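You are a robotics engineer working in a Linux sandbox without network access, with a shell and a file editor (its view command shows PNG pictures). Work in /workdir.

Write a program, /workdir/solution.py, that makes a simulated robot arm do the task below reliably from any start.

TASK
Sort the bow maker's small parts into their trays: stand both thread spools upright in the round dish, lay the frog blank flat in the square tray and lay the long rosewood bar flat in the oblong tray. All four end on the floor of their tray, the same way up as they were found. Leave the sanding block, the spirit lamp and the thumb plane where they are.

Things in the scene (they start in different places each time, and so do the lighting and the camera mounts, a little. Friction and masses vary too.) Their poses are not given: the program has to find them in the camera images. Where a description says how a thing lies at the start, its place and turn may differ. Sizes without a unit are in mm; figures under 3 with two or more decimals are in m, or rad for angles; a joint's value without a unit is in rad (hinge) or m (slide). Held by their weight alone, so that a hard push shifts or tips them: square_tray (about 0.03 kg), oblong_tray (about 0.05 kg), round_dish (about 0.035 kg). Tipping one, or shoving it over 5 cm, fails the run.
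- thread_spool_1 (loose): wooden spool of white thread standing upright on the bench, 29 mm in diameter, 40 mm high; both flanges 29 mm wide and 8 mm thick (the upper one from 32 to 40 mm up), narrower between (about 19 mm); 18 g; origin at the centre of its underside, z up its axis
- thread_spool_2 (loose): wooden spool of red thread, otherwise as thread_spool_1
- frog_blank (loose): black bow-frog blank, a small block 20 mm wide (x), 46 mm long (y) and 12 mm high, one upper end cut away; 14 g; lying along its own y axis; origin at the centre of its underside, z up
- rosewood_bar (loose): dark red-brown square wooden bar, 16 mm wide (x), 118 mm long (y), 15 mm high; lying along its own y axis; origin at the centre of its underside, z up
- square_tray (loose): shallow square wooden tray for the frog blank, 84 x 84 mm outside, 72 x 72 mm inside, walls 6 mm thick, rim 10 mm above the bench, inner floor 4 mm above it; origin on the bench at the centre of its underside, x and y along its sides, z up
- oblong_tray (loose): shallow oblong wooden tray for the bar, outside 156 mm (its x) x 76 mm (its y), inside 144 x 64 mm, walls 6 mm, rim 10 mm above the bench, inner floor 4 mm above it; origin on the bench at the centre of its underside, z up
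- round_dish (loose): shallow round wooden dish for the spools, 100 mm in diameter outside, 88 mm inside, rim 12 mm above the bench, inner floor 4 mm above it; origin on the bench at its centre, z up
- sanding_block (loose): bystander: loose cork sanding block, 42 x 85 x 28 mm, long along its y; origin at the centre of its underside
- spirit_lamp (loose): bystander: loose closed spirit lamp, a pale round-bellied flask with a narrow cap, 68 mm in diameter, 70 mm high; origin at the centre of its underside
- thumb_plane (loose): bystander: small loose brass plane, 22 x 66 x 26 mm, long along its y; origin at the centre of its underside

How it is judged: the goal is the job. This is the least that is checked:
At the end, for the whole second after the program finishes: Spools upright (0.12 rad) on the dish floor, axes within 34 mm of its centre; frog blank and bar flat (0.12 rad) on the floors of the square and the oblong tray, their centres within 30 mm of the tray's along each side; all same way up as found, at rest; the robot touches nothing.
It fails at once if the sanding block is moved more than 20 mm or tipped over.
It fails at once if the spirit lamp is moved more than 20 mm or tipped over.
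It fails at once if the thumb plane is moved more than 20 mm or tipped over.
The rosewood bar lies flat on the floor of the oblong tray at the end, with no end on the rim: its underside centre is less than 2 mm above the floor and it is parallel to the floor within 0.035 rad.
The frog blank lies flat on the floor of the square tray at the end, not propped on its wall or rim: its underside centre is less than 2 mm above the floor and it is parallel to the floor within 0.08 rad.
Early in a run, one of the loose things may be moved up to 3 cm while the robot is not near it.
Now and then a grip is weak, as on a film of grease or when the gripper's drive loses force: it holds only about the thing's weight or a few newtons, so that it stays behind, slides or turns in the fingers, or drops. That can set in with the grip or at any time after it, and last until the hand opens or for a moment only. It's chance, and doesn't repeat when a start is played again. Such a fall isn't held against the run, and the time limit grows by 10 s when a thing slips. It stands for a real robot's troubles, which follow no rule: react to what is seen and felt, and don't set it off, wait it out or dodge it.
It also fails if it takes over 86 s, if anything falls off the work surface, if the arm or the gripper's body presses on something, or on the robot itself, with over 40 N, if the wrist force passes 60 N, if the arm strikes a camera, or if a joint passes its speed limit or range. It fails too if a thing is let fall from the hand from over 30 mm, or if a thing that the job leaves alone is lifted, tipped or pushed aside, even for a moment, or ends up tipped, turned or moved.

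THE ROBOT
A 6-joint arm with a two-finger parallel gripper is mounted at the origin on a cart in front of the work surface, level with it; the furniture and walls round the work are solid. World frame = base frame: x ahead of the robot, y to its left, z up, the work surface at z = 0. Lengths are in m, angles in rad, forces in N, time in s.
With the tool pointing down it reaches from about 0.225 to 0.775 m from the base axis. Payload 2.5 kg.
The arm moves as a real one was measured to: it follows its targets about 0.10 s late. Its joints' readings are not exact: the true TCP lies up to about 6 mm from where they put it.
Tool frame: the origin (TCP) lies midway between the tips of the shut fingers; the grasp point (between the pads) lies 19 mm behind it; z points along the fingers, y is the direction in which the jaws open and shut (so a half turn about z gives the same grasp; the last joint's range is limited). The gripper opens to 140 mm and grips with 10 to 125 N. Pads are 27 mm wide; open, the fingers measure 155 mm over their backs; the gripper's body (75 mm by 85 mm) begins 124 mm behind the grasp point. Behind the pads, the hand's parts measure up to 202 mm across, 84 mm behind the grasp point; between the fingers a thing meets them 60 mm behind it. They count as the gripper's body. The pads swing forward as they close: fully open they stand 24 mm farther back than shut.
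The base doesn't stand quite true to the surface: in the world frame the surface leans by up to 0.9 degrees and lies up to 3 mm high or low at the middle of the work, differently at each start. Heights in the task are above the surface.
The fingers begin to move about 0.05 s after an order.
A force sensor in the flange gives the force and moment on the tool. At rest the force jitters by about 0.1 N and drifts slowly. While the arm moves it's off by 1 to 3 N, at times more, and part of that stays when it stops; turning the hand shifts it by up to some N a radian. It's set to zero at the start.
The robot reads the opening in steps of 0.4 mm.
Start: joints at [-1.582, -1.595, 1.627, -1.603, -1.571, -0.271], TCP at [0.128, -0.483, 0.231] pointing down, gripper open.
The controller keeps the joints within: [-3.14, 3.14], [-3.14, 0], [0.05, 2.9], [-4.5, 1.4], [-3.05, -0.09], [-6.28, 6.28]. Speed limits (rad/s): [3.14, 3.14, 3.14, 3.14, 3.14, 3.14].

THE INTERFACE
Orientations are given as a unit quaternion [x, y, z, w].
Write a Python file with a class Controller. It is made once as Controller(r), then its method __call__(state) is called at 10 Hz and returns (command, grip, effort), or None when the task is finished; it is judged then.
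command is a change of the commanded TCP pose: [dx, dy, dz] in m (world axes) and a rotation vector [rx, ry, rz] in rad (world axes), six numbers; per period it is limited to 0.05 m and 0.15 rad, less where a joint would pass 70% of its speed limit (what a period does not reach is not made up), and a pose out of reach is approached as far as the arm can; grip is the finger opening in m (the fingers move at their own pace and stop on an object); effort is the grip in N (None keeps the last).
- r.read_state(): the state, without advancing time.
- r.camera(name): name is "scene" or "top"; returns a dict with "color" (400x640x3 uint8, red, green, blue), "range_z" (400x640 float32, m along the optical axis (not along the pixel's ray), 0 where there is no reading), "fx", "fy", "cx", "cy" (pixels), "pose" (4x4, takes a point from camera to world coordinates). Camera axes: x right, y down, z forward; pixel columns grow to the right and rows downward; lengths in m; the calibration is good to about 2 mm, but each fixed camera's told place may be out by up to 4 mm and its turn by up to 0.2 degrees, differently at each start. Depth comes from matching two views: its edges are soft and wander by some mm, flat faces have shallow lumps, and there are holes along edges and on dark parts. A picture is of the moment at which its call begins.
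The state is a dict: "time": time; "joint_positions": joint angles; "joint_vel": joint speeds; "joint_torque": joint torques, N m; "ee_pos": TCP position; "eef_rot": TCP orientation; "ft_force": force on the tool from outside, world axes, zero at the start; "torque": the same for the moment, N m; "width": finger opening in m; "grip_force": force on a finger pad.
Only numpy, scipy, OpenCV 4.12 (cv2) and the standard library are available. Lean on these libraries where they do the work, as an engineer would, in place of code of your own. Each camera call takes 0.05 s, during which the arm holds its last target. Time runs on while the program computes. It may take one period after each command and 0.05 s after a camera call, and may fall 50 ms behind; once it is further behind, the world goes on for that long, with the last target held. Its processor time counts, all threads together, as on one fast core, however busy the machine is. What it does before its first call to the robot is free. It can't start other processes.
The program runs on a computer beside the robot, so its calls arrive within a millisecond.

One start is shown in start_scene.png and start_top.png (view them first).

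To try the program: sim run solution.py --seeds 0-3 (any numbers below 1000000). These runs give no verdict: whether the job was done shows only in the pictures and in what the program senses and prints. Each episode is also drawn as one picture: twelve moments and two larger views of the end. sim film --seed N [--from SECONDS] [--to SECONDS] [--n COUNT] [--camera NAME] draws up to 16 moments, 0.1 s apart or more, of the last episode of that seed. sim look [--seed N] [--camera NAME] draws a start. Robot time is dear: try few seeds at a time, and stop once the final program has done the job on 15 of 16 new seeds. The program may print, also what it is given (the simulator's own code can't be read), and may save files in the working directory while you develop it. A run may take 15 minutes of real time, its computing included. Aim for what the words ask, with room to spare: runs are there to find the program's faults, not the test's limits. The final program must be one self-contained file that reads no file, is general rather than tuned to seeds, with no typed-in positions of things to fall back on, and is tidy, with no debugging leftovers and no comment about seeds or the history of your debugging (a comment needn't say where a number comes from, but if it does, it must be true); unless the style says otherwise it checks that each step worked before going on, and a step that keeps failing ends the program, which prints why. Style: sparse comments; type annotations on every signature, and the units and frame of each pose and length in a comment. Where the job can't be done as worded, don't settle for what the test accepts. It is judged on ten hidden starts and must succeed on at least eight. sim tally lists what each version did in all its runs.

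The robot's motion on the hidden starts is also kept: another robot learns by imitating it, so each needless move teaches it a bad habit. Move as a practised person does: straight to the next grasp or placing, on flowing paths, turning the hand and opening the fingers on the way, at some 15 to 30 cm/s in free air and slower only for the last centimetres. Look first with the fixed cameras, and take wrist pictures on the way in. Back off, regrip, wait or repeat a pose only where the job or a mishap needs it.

View /workdir/start_scene.png

View /workdir/start_top.png

```bash
cd /workdir; ls -la; sim --help; sim run --help; sim film --help; sim look --help; python3 -V; nproc; python3 -c "import matplotlib; print(1)"
```

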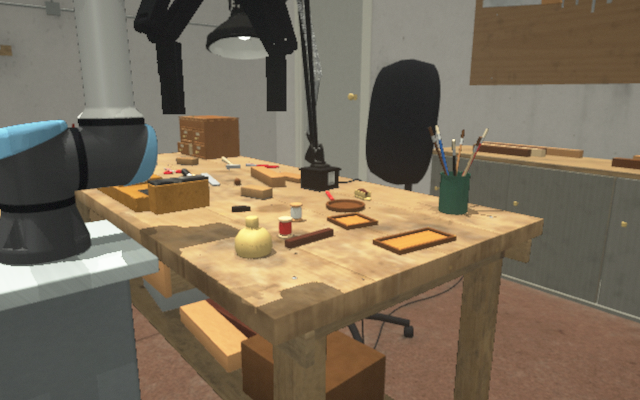

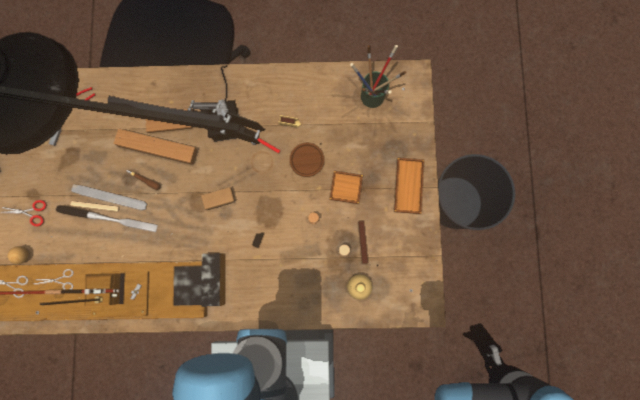

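```text
total 700
drwxr-xr-x  3 agent agent   4096 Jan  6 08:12 .
drwxr-xr-x 23 root  root    4096 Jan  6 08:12 ..
drwxr-xr-x  2 agent agent   4096 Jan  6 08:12 pics
-rw-r--r--  1 agent agent 349565 Jan  1  1970 start_scene.png
-rw-r--r--  1 agent agent 351992 Jan  1  1970 start_top.png
usage: sim [-h] {run,look,film,tally} ...

positional arguments:
  {run,look,film,tally}

options:
  -h, --help            show this help message and exit
usage: sim run [-h] [--seeds SEEDS] [--film] program

positional arguments:
  program

options:
  -h, --help     show this help message and exit
  --seeds SEEDS
  --film
usage: sim film [-h] [--seed SEED] [--from START] [--to STOP] [--n N]
                [--camera CAMERA]

options:
  -h, --help       show this help message and exit
  --seed SEED
  --from START
  --to STOP
  --n N
  --camera CAMERA
usage: sim look [-h] [--seed SEED] [--camera CAMERA]

options:
  -h, --help       show this help message and exit
  --seed SEED
  --camera CAMERA
Python 3.13.15
4
Traceback (most recent call last):
  File "<string>", line 1, in <module>
    import matplotlib; print(1)
    ^^^^^^^^^^^^^^^^^
ModuleNotFoundError: No module named 'matplotlib'
```

```bash
cd /workdir; mkdir -p dev data; cat > dev/cap.py <<'E'
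import numpy as np, pickle, time, os
class Controller:
    def __init__(s,r):
        s.r=r
    def __call__(s,st):
        d={'st':st,'top':[s.r.camera('top') for _ in range(4)],'scene':[s.r.camera('scene') for _ in range(4)]}
        n=len(os.listdir('/workdir/data'))
        pickle.dump(d,open(f'/workdir/data/c{n}.pkl','wb'))
        print(n,st)
        for k in('top','scene'):
            c=d[k][0];print(k,c['fx'],c['fy'],c['cx'],c['cy'],c['pose'].round(4))
        return None
E
time sim run dev/cap.py --seeds 0; ls data pics; sim look --seed 1; sim look --seed 2 --camera top
```

```text
seed 0: ran (1.7 s)
  peaks (forces smoothed over 0.04 s; joint_speed as a share of its limit): {'wrist_N': 0.03, 'joint_speed': 0.0}
  printed:
    0 {'time': 0.0, 'joint_positions': array([-1.582308, -1.5945  ,  1.627212, -1.6035  , -1.5708  , -0.27132 ]), 'joint_vel': array([ 0.00075407, -0.00054587, -0.00278308, -0.00063718, -0.00196016,
            0.00032863]), 'joint_torque': array([-9.49436293e-02, -2.20856137e+01, -2.37439150e+01, -2.70472152e+00,
           -1.23893822e-02,  1.30053418e-02]), 'ee_pos': array([ 0.12844464, -0.4832249 ,  0.23119296]), 'eef_rot': array([ 7.92746907e-01, -6.09550935e-01, -3.96839257e-06, -2.22684702e-06]), 'ft_force': array([0., 0., 0.]), 'torque': array([-6.57360591e-05, -9.24927352e-04,  5.59498174e-04]), 'grip_force': 0.0, 'width': 0.13986}
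    top 477.7766213517275 477.7766213517275 319.05549905891286 197.78818431689294 [[ 0.004  -0.9884  0.152   0.3406]
     [-1.     -0.0031  0.0066 -0.1321]
     [-0.006  -0.152  -0.9884  1.338 ]
     [ 0.      0.      0.      1.    ]]
    scene 450.33080407535255 450.33080407535255 319.11458209663283 199.93750894218377 [[ 0.7791 -0.1574  0.6069 -0.1146]
     [-0.6259 -0.1401  0.7672 -0.9521]
     [-0.0358 -0.9775 -0.2077  0.2547]
     [ 0.      0.      0.      1.    ]]
1 run
data:
c0.pkl

pics:
picture: /workdir/pics/look_1.png
picture: /workdir/pics/look_2.png

real	0m23.828s
user	0m0.056s
sys	0m0.016s
```

```bash
cd /workdir; time sim run dev/cap.py --seeds 1-11 | grep -E "^seed|^ +[0-9]+ \{" | cut -c1-150; ls data
```

View /workdir/pics/look_1.png

```text
seed 1: ran (1.7 s)
    1 {'time': 0.0, 'joint_positions': array([-1.582296, -1.5945  ,  1.6272  , -1.603512, -1.5708  , -0.271296]), 'joint_vel': array([-0.00048078,  0.
seed 2: ran (1.7 s)
    2 {'time': 0.0, 'joint_positions': array([-1.582284, -1.5945  ,  1.627212, -1.6035  , -1.570812, -0.271284]), 'joint_vel': array([-0.00057164, -0.
seed 3: ran (1.7 s)
    3 {'time': 0.0, 'joint_positions': array([-1.582296, -1.5945  ,  1.6272  , -1.6035  , -1.570788, -0.271296]), 'joint_vel': array([-1.40840662e-03,
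seed 4: ran (1.7 s)
    4 {'time': 0.0, 'joint_positions': array([-1.582296, -1.5945  ,  1.6272  , -1.603488, -1.5708  , -0.271296]), 'joint_vel': array([-0.00038996,  0.
seed 5: ran (1.7 s)
    5 {'time': 0.0, 'joint_positions': array([-1.582296, -1.5945  ,  1.6272  , -1.603512, -1.570788, -0.27132 ]), 'joint_vel': array([ 7.61185947e-04,
seed 6: ran (1.7 s)
    6 {'time': 0.0, 'joint_positions': array([-1.582308, -1.594512,  1.6272  , -1.6035  , -1.570812, -0.271284]), 'joint_vel': array([-0.00147274,  0.
seed 7: ran (1.76 s, 0.06 s of it while the program computed)
    7 {'time': 0.0, 'joint_positions': array([-1.582308, -1.594488,  1.6272  , -1.603524, -1.5708  , -0.271308]), 'joint_vel': array([-0.00133663,  0.
seed 8: ran (1.7 s)
    8 {'time': 0.0, 'joint_positions': array([-1.582296, -1.5945  ,  1.627188, -1.603488, -1.570788, -0.271284]), 'joint_vel': array([-5.27921844e-04,
seed 9: ran (1.7 s)
    9 {'time': 0.0, 'joint_positions': array([-1.582284, -1.594512,  1.627224, -1.603476, -1.570812, -0.271296]), 'joint_vel': array([-0.00195624, -0.
seed 10: ran (1.7 s)
    10 {'time': 0.0, 'joint_positions': array([-1.582296, -1.594488,  1.6272  , -1.603488, -1.570788, -0.271308]), 'joint_vel': array([ 0.00068114,  0
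seed 11: ran (1.7 s)
    11 {'time': 0.0, 'joint_positions': array([-1.582284, -1.5945  ,  1.627188, -1.603524, -1.570788, -0.271284]), 'joint_vel': array([ 0.00101834, -0
c0.pkl
c1.pkl
c10.pkl
c11.pkl
c2.pkl
c3.pkl
c4.pkl
c5.pkl
c6.pkl
c7.pkl
c8.pkl
c9.pkl

real	1m3.757s
user	0m0.065s
sys	0m0.015s
```

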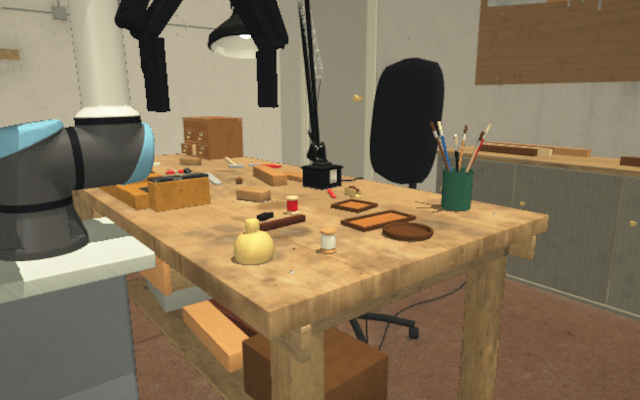

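```bash
cd /workdir; cat > dev/v.py <<'E'
import numpy as np,pickle,cv2
def load(n): return pickle.load(open(f'/workdir/data/c{n}.pkl','rb'))
def cloud(c):
    z=c['range_z'];v,u=np.mgrid[:400,:640]
    P=np.stack([(u-c['cx'])/c['fx']*z,(v-c['cy'])/c['fy']*z,z],-1)
    return P@c['pose'][:3,:3].T+c['pose'][:3,3]
E
cat > dev/a.py <<'E'
from v import *
ims=[]
for n in range(12):
    c=load(n)['top'][0]
    ims.append(cv2.resize(c['color'][50:340,170:460,::-1],None,fx=1.7,fy=1.7,interpolation=cv2.INTER_CUBIC))
cv2.imwrite('../pics/a.png',np.vstack([np.hstack(ims[i:i+4]) for i in(0,4,8)]))
d=load(0)
rows=[]
for k,sl in(('top',np.s_[90:310,220:440]),('scene',np.s_[150:280,220:480])):
    row=[]
    c=d[k][0]
    row.append(c['color'][sl][...,::-1])
    for c in d[k][:2]:
        P=cloud(c);h=cv2.applyColorMap(np.clip((P[...,2]+.01)/.05*255,0,255).astype('u1'),cv2.COLORMAP_TURBO);h[c['range_z']==0]=255
        row.append(h[sl])
    r=np.hstack(row);rows.append(cv2.resize(r,(1980,int(r.shape[0]*1980/r.shape[1])),interpolation=cv2.INTER_NEAREST))
cv2.imwrite('../pics/b.png',np.vstack(rows))
for k in('top','scene'):
  a,b=d[k][:2];print((a['color'].astype(float)-b['color']).std(),np.median(abs(a['range_z']-b['range_z'])[170:260,250:430]))
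E
cd dev; python3 a.py
```

View /workdir/pics/a.png

View /workdir/pics/b.png

```text
1.8652184525348428 0.002770424
1.4704858129431573 0.0032248795
```

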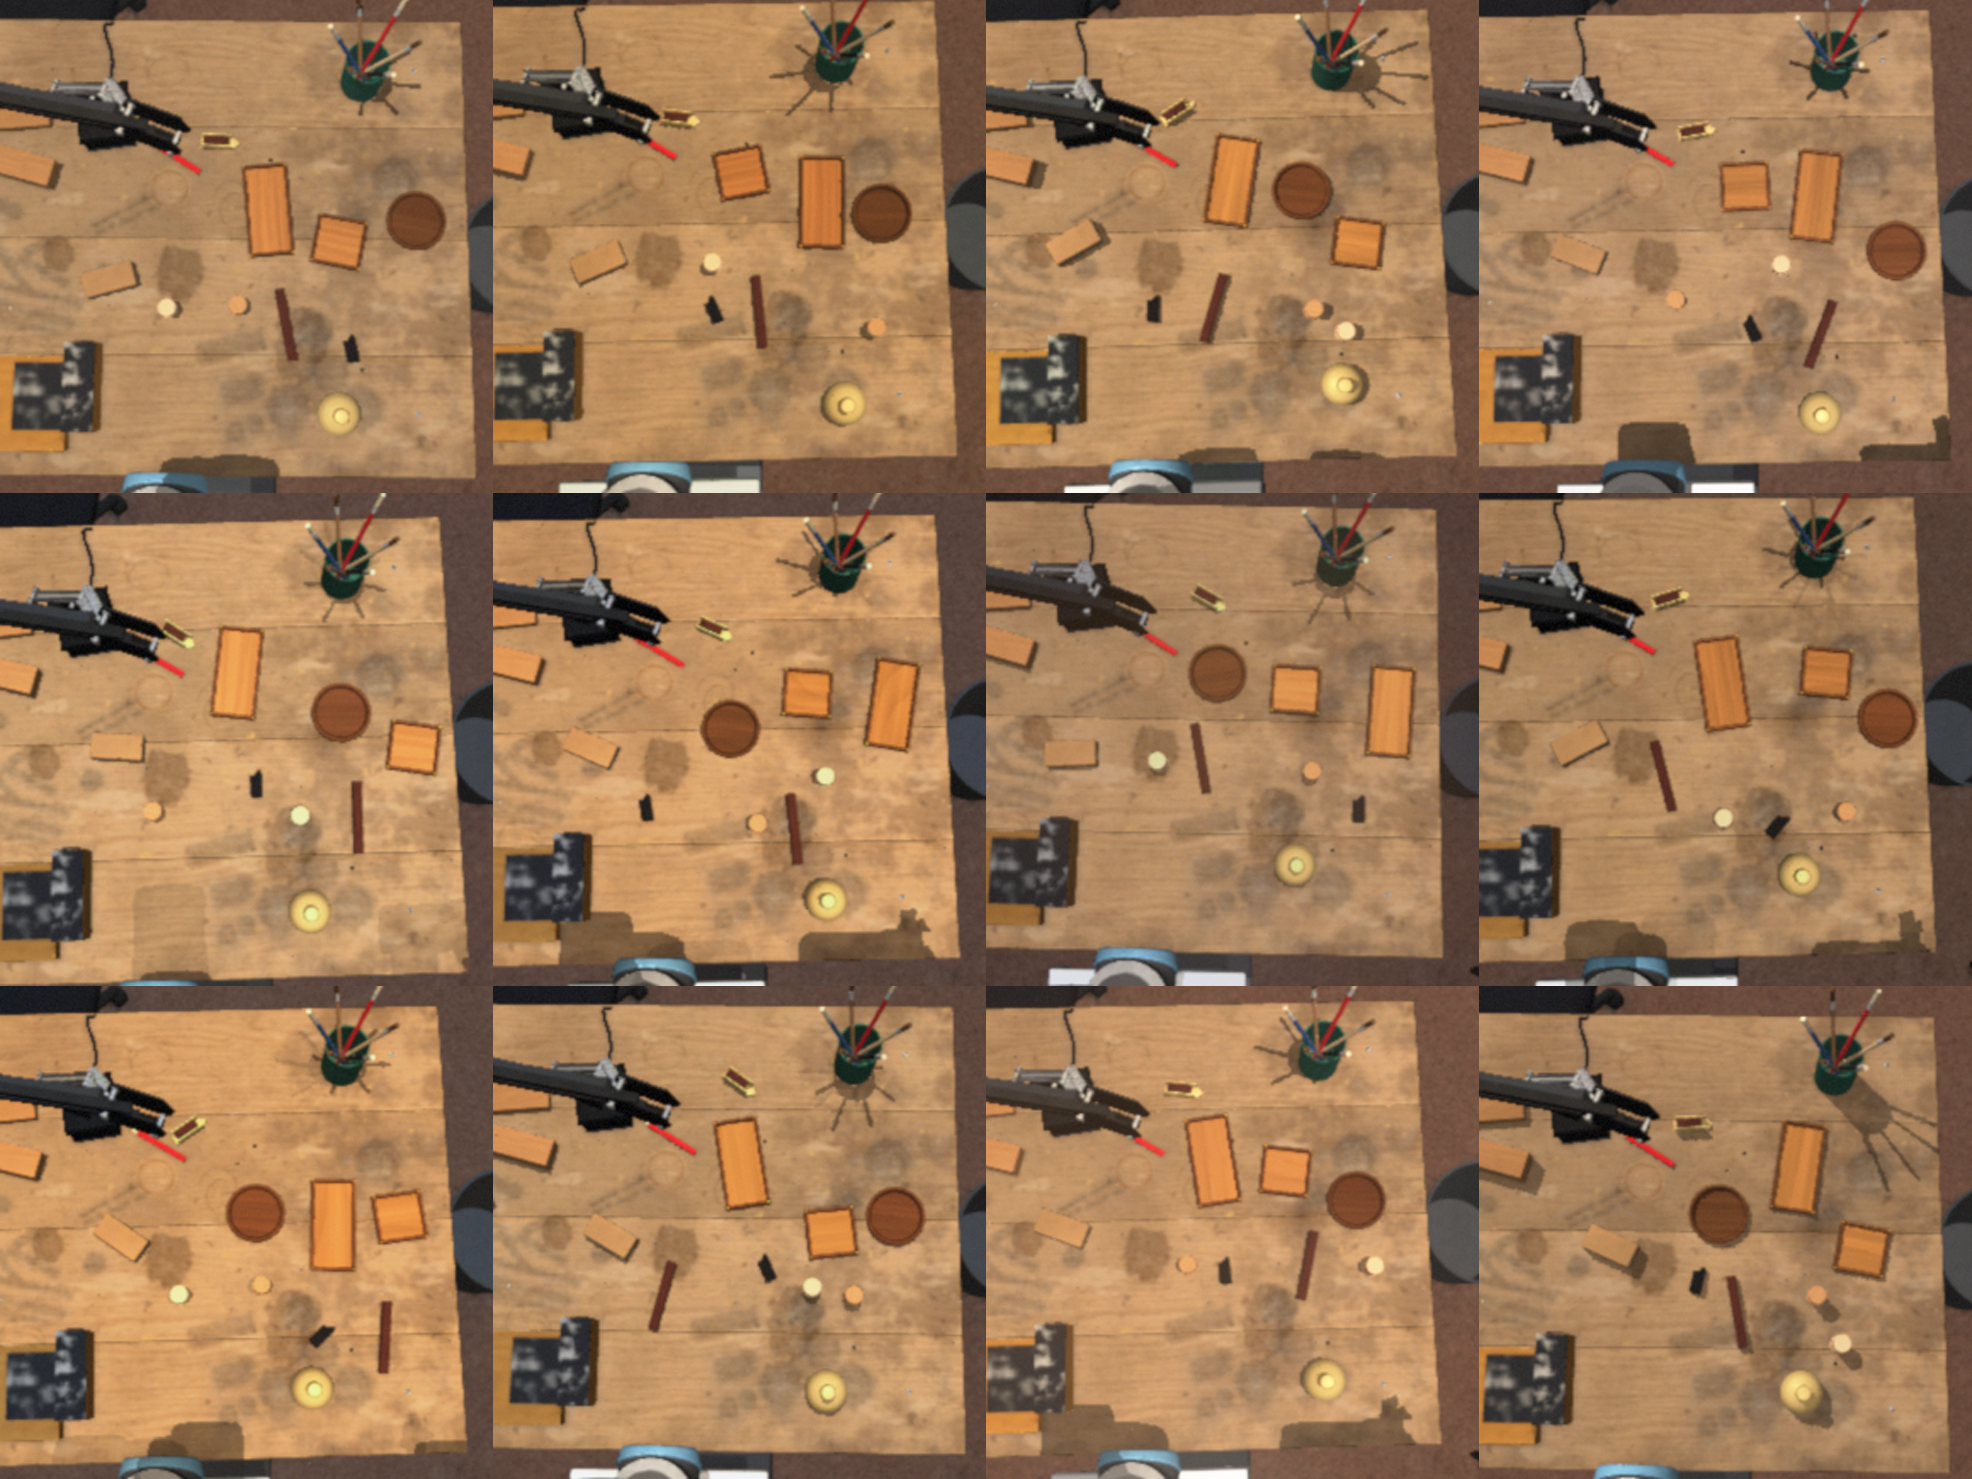

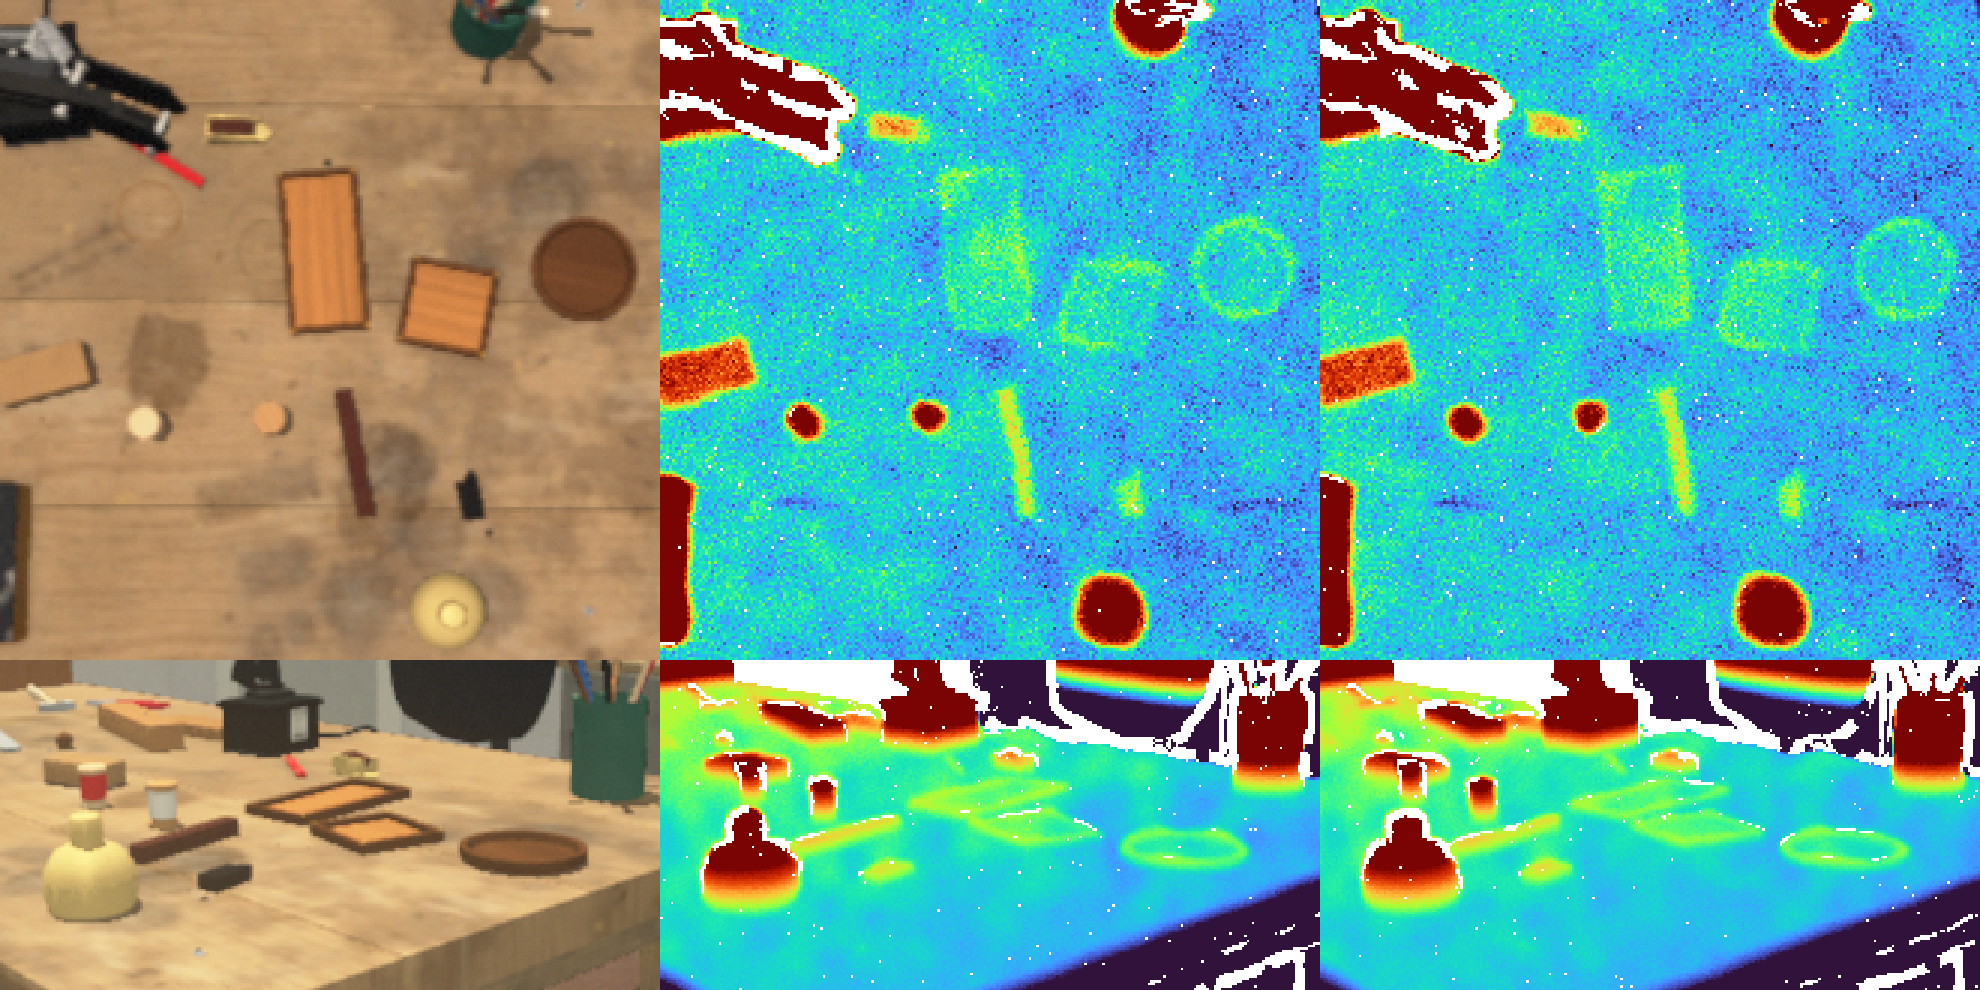

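```bash
cd /workdir; cat > dev/probe.py <<'E'
import numpy as np, pickle, os
from scipy.spatial.transform import Rotation as R
np.set_printoptions(precision=4,suppress=True,linewidth=200)
class Controller:
    def __init__(s,r):
        s.r=r; s.g=s.run(); s.pics=[]
    def __call__(s,st):
        s.st=st
        return next(s.g,None)
    def log(s,t=''):
        st=s.st;print(t,f"{st['time']:.2f}",s.p,st['ee_pos'],st['ft_force'].round(1),round(st['width'],4),round(st['grip_force'],1))
    def go(s,p,n,w,yaw=0,cam=(),log=False):
        p0=s.p.copy();f0=0
        for i in range(1,n+1):
            u=i/n;f=u*u*(3-2*u);q=p0+(np.array(p)-p0)*f
            d=q-s.p;s.p=q
            if i in cam: s.r.camera('top');print('cam',s.r.read_state()['time'])
            yield np.r_[d,0,0,yaw*(f-f0)],w,20
            f0=f
            if log:s.log()
    def pic(s):
        s.pics.append({'st':s.r.read_state(),'top':s.r.camera('top'),'scene':s.r.camera('scene')})
    def run(s):
        s.p=s.st['ee_pos'].copy();s.pic()
        m=R.from_quat(s.st['eef_rot']).as_matrix();print(m)
        yaw=np.arctan2(m[1,0],m[0,0])
        yield from s.go([.35,-.2,.14],20,.045,-yaw,cam=(10,),log=True)
        yield from s.go([.35,-.2,.14],2,.045,log=True);s.pic();print(s.st['joint_positions'])
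        yield from s.go([.55,-.2,.08],12,.045);yield from s.go(s.p,2,.045);s.pic()
        yield from s.go([.28,-.03,.1],16,.045);s.pic()
        yield from s.go([.28,-.03,.015],8,.045,log=True);s.pic()
        f0=s.st['ft_force'][2]
        while s.st['ft_force'][2]-f0<5 and s.p[2]>-.02:
            s.p[2]-=.0015;yield np.r_[0,0,-.0015,0,0,0],.045,20;s.log('d')
        yield from s.go(s.p,3,.045,log=True);s.pic()
        yield from s.go(s.p+[0,0,.03],5,.045,log=True)
        yield from s.go(s.p,8,0,log=True);s.pic()
        n=len([f for f in os.listdir('/workdir/data') if f[0]=='p'])
        pickle.dump(s.pics,open(f'/workdir/data/p{n}.pkl','wb'))
E
sim run dev/probe.py --seeds 0; cat > dev/b.py <<'E'
from v import *
p=pickle.load(open('../data/p0.pkl','rb'))
cv2.imwrite('../pics/a.png',np.vstack([np.hstack([cv2.resize(p[i][k]['color'][sl][...,::-1],(660,500),interpolation=cv2.INTER_CUBIC) for i in (1,2,5)]) for k,sl in(('top',np.s_[80:330,150:480]),('scene',np.s_[80:280,200:464]))]))
E
cd dev; python3 b.py
```

View /workdir/pics/a.png

```text
seed 0: stopped at 7.77 s: the force at the wrist passed 60 N (7.77 s)
  peaks (forces smoothed over 0.04 s; joint_speed as a share of its limit): {'wrist_N': 61.89, 'joint_speed': 0.25}
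  printed:
    [[ 0.2569 -0.9664 -0.    ]
     [-0.9664 -0.2569  0.    ]
     [-0.      0.     -1.    ]]
     0.20 [ 0.1301 -0.4812  0.2305] [ 0.1289 -0.4827  0.231 ] [-0.9 -0.  -0.4] 0.13 0.0
     0.30 [ 0.1346 -0.4753  0.2286] [ 0.131  -0.48    0.2301] [-1.2 -0.8  0.3] 0.1051 0.0
     0.40 [ 0.1419 -0.466   0.2257] [ 0.1359 -0.4738  0.2281] [-1.6 -0.7  0.6] 0.0801 0.0
     0.50 [ 0.1515 -0.4538  0.2217] [ 0.1434 -0.4643  0.225 ] [-1.4 -0.6  0.4] 0.0552 0.0
     0.60 [ 0.1631 -0.439   0.2169] [ 0.1532 -0.4518  0.221 ] [-2.5 -0.7  0.2] 0.045 0.0
     0.70 [ 0.1763 -0.422   0.2115] [ 0.165  -0.4369  0.2163] [-3.3 -0.5  0.2] 0.045 0.0
     0.80 [ 0.1909 -0.4034  0.2055] [ 0.1783 -0.4198  0.2108] [-3.6 -0.1 -0.5] 0.045 0.0
     0.90 [ 0.2064 -0.3835  0.1991] [ 0.193  -0.4012  0.2048] [-4.3 -1.1 -0.2] 0.045 0.0
     1.00 [ 0.2227 -0.3628  0.1924] [ 0.2086 -0.3813  0.1984] [-4.3 -0.4 -0.7] 0.045 0.0
    cam 1.05
     1.15 [ 0.2392 -0.3416  0.1856] [ 0.2264 -0.3585  0.1911] [-5.6 -2.1  0.5] 0.045 0.0
     1.25 [ 0.2558 -0.3204  0.1788] [ 0.2415 -0.3393  0.1848] [-6.4 -1.3  0.2] 0.045 0.0
     1.35 [ 0.272  -0.2997  0.1721] [ 0.2579 -0.3184  0.1781] [-7.1 -0.7 -1.5] 0.045 0.0
     1.45 [ 0.2876 -0.2798  0.1657] [ 0.274  -0.2978  0.1715] [-7.4 -3.1 -0.2] 0.045 0.0
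     1.55 [ 0.3021 -0.2612  0.1597] [ 0.2893 -0.2781  0.1651] [-7.9 -1.6  0.2] 0.045 0.0
     1.65 [ 0.3154 -0.2443  0.1542] [ 0.3036 -0.2598  0.1592] [-7.9 -2.   0.7] 0.045 0.0
     1.75 [ 0.327  -0.2295  0.1495] [ 0.3166 -0.2431  0.1539] [-8.7 -2.5 -0.6] 0.045 0.0
     1.85 [ 0.3365 -0.2172  0.1455] [ 0.3278 -0.2286  0.1492] [-8.2 -3.9 -0.5] 0.045 0.0
     1.95 [ 0.3438 -0.2079  0.1426] [ 0.3371 -0.2167  0.1454] [-8.1 -3.9 -0.5] 0.045 0.0
     2.05 [ 0.3484 -0.2021  0.1407] [ 0.3439 -0.2078  0.1425] [-8.4 -4.4 -0.1] 0.045 0.0
     2.15 [ 0.35 -0.2   0.14] [ 0.3481 -0.2024  0.1408] [-9.6 -4.  -0.6] 0.045 0.0
     2.25 [ 0.35 -0.2   0.14] [ 0.3497 -0.2003  0.1401] [-9.8 -4.6  0. ] 0.045 0.0
     2.35 [ 0.35 -0.2   0.14] [ 0.35 -0.2   0.14] [-9.9 -5.   0.1] 0.045 0.0
    [-0.858  -1.8104  2.0472 -1.8076 -1.5708 -0.8579]
     5.75 [ 0.28   -0.03    0.0963] [ 0.2802 -0.0301  0.0991] [-8.9 -5.   0.5] 0.045 0.0
     5.85 [ 0.28   -0.03    0.0867] [ 0.2802 -0.0302  0.0945] [-9.1 -4.8  0.8] 0.045 0.0
     5.95 [ 0.28   -0.03    0.0731] [ 0.2803 -0.0302  0.0846] [-8.5 -4.7  1.2] 0.045 0.0
     6.05 [ 0.28   -0.03    0.0575] [ 0.2803 -0.0302  0.0711] [-9.4 -4.6  0.8] 0.045 0.0
     6.15 [ 0.28   -0.03    0.0419] [ 0.2802 -0.0301  0.0557] [-9.5 -4.3  0.9] 0.045 0.0
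     6.25 [ 0.28   -0.03    0.0283] [ 0.2801 -0.0301  0.0406] [-10.1  -4.8   0.4] 0.045 0.0
     6.35 [ 0.28   -0.03    0.0187] [ 0.28   -0.03    0.0278] [-9.7 -4.8  0.5] 0.045 0.0
     6.45 [ 0.28  -0.03   0.015] [ 0.2798 -0.0299  0.0191] [-9.6 -4.3 -0.4] 0.045 0.0
    d 6.65 [ 0.28   -0.03    0.0135] [ 0.28   -0.03    0.0147] [-9.3 -4.6  0.3] 0.045 0.0
    d 6.75 [ 0.28  -0.03   0.012] [ 0.28   -0.03    0.0133] [-9.4 -4.4  0.5] 0.045 0.0
    d 6.85 [ 0.28   -0.03    0.0105] [ 0.28   -0.03    0.0118] [-9.2 -4.6  0.5] 0.045 0.0
    d 6.95 [ 0.28  -0.03   0.009] [ 0.28   -0.03    0.0103] [-9.7 -4.5  0.7] 0.045 0.0
    d 7.05 [ 0.28   -0.03    0.0075] [ 0.28   -0.03    0.0088] [-9.5 -5.   0.5] 0.045 0.0
    d 7.15 [ 0.28  -0.03   0.006] [ 0.28   -0.03    0.0073] [-9.5 -4.4  0.7] 0.045 0.0
    d 7.25 [ 0.28   -0.03    0.0045] [ 0.28   -0.03    0.0058] [-9.4 -4.5 -0.2] 0.045 0.0
    d 7.35 [ 0.28  -0.03   0.003] [ 0.28   -0.03    0.0043] [-9.1 -4.6  0.6] 0.045 0.0
    d 7.45 [ 0.28   -0.03    0.0015] [ 0.28   -0.03    0.0028] [-9.2 -4.7  0.2] 0.045 0.0
    d 7.55 [ 0.28 -0.03  0.  ] [ 0.28   -0.03    0.0013] [-9.1 -4.4  0.4] 0.045 0.0
    d 7.65 [ 0.28   -0.03   -0.0015] [ 0.28   -0.03   -0.0002] [-9.3 -4.7  0.3] 0.045 0.0
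    d 7.75 [ 0.28  -0.03  -0.003] [ 0.2803 -0.0302 -0.001 ] [-31.7   6.2  63.1] 0.045 31.4
seed 0 drawn, picture: /workdir/pics/film_13_0.png
1 run
Traceback (most recent call last):
  File "/workdir/dev/b.py", line 2, in <module>
    p=pickle.load(open('../data/p0.pkl','rb'))
                  ~~~~^^^^^^^^^^^^^^^^^^^^^^^
FileNotFoundError: [Errno 2] No such file or directory: '../data/p0.pkl'
```

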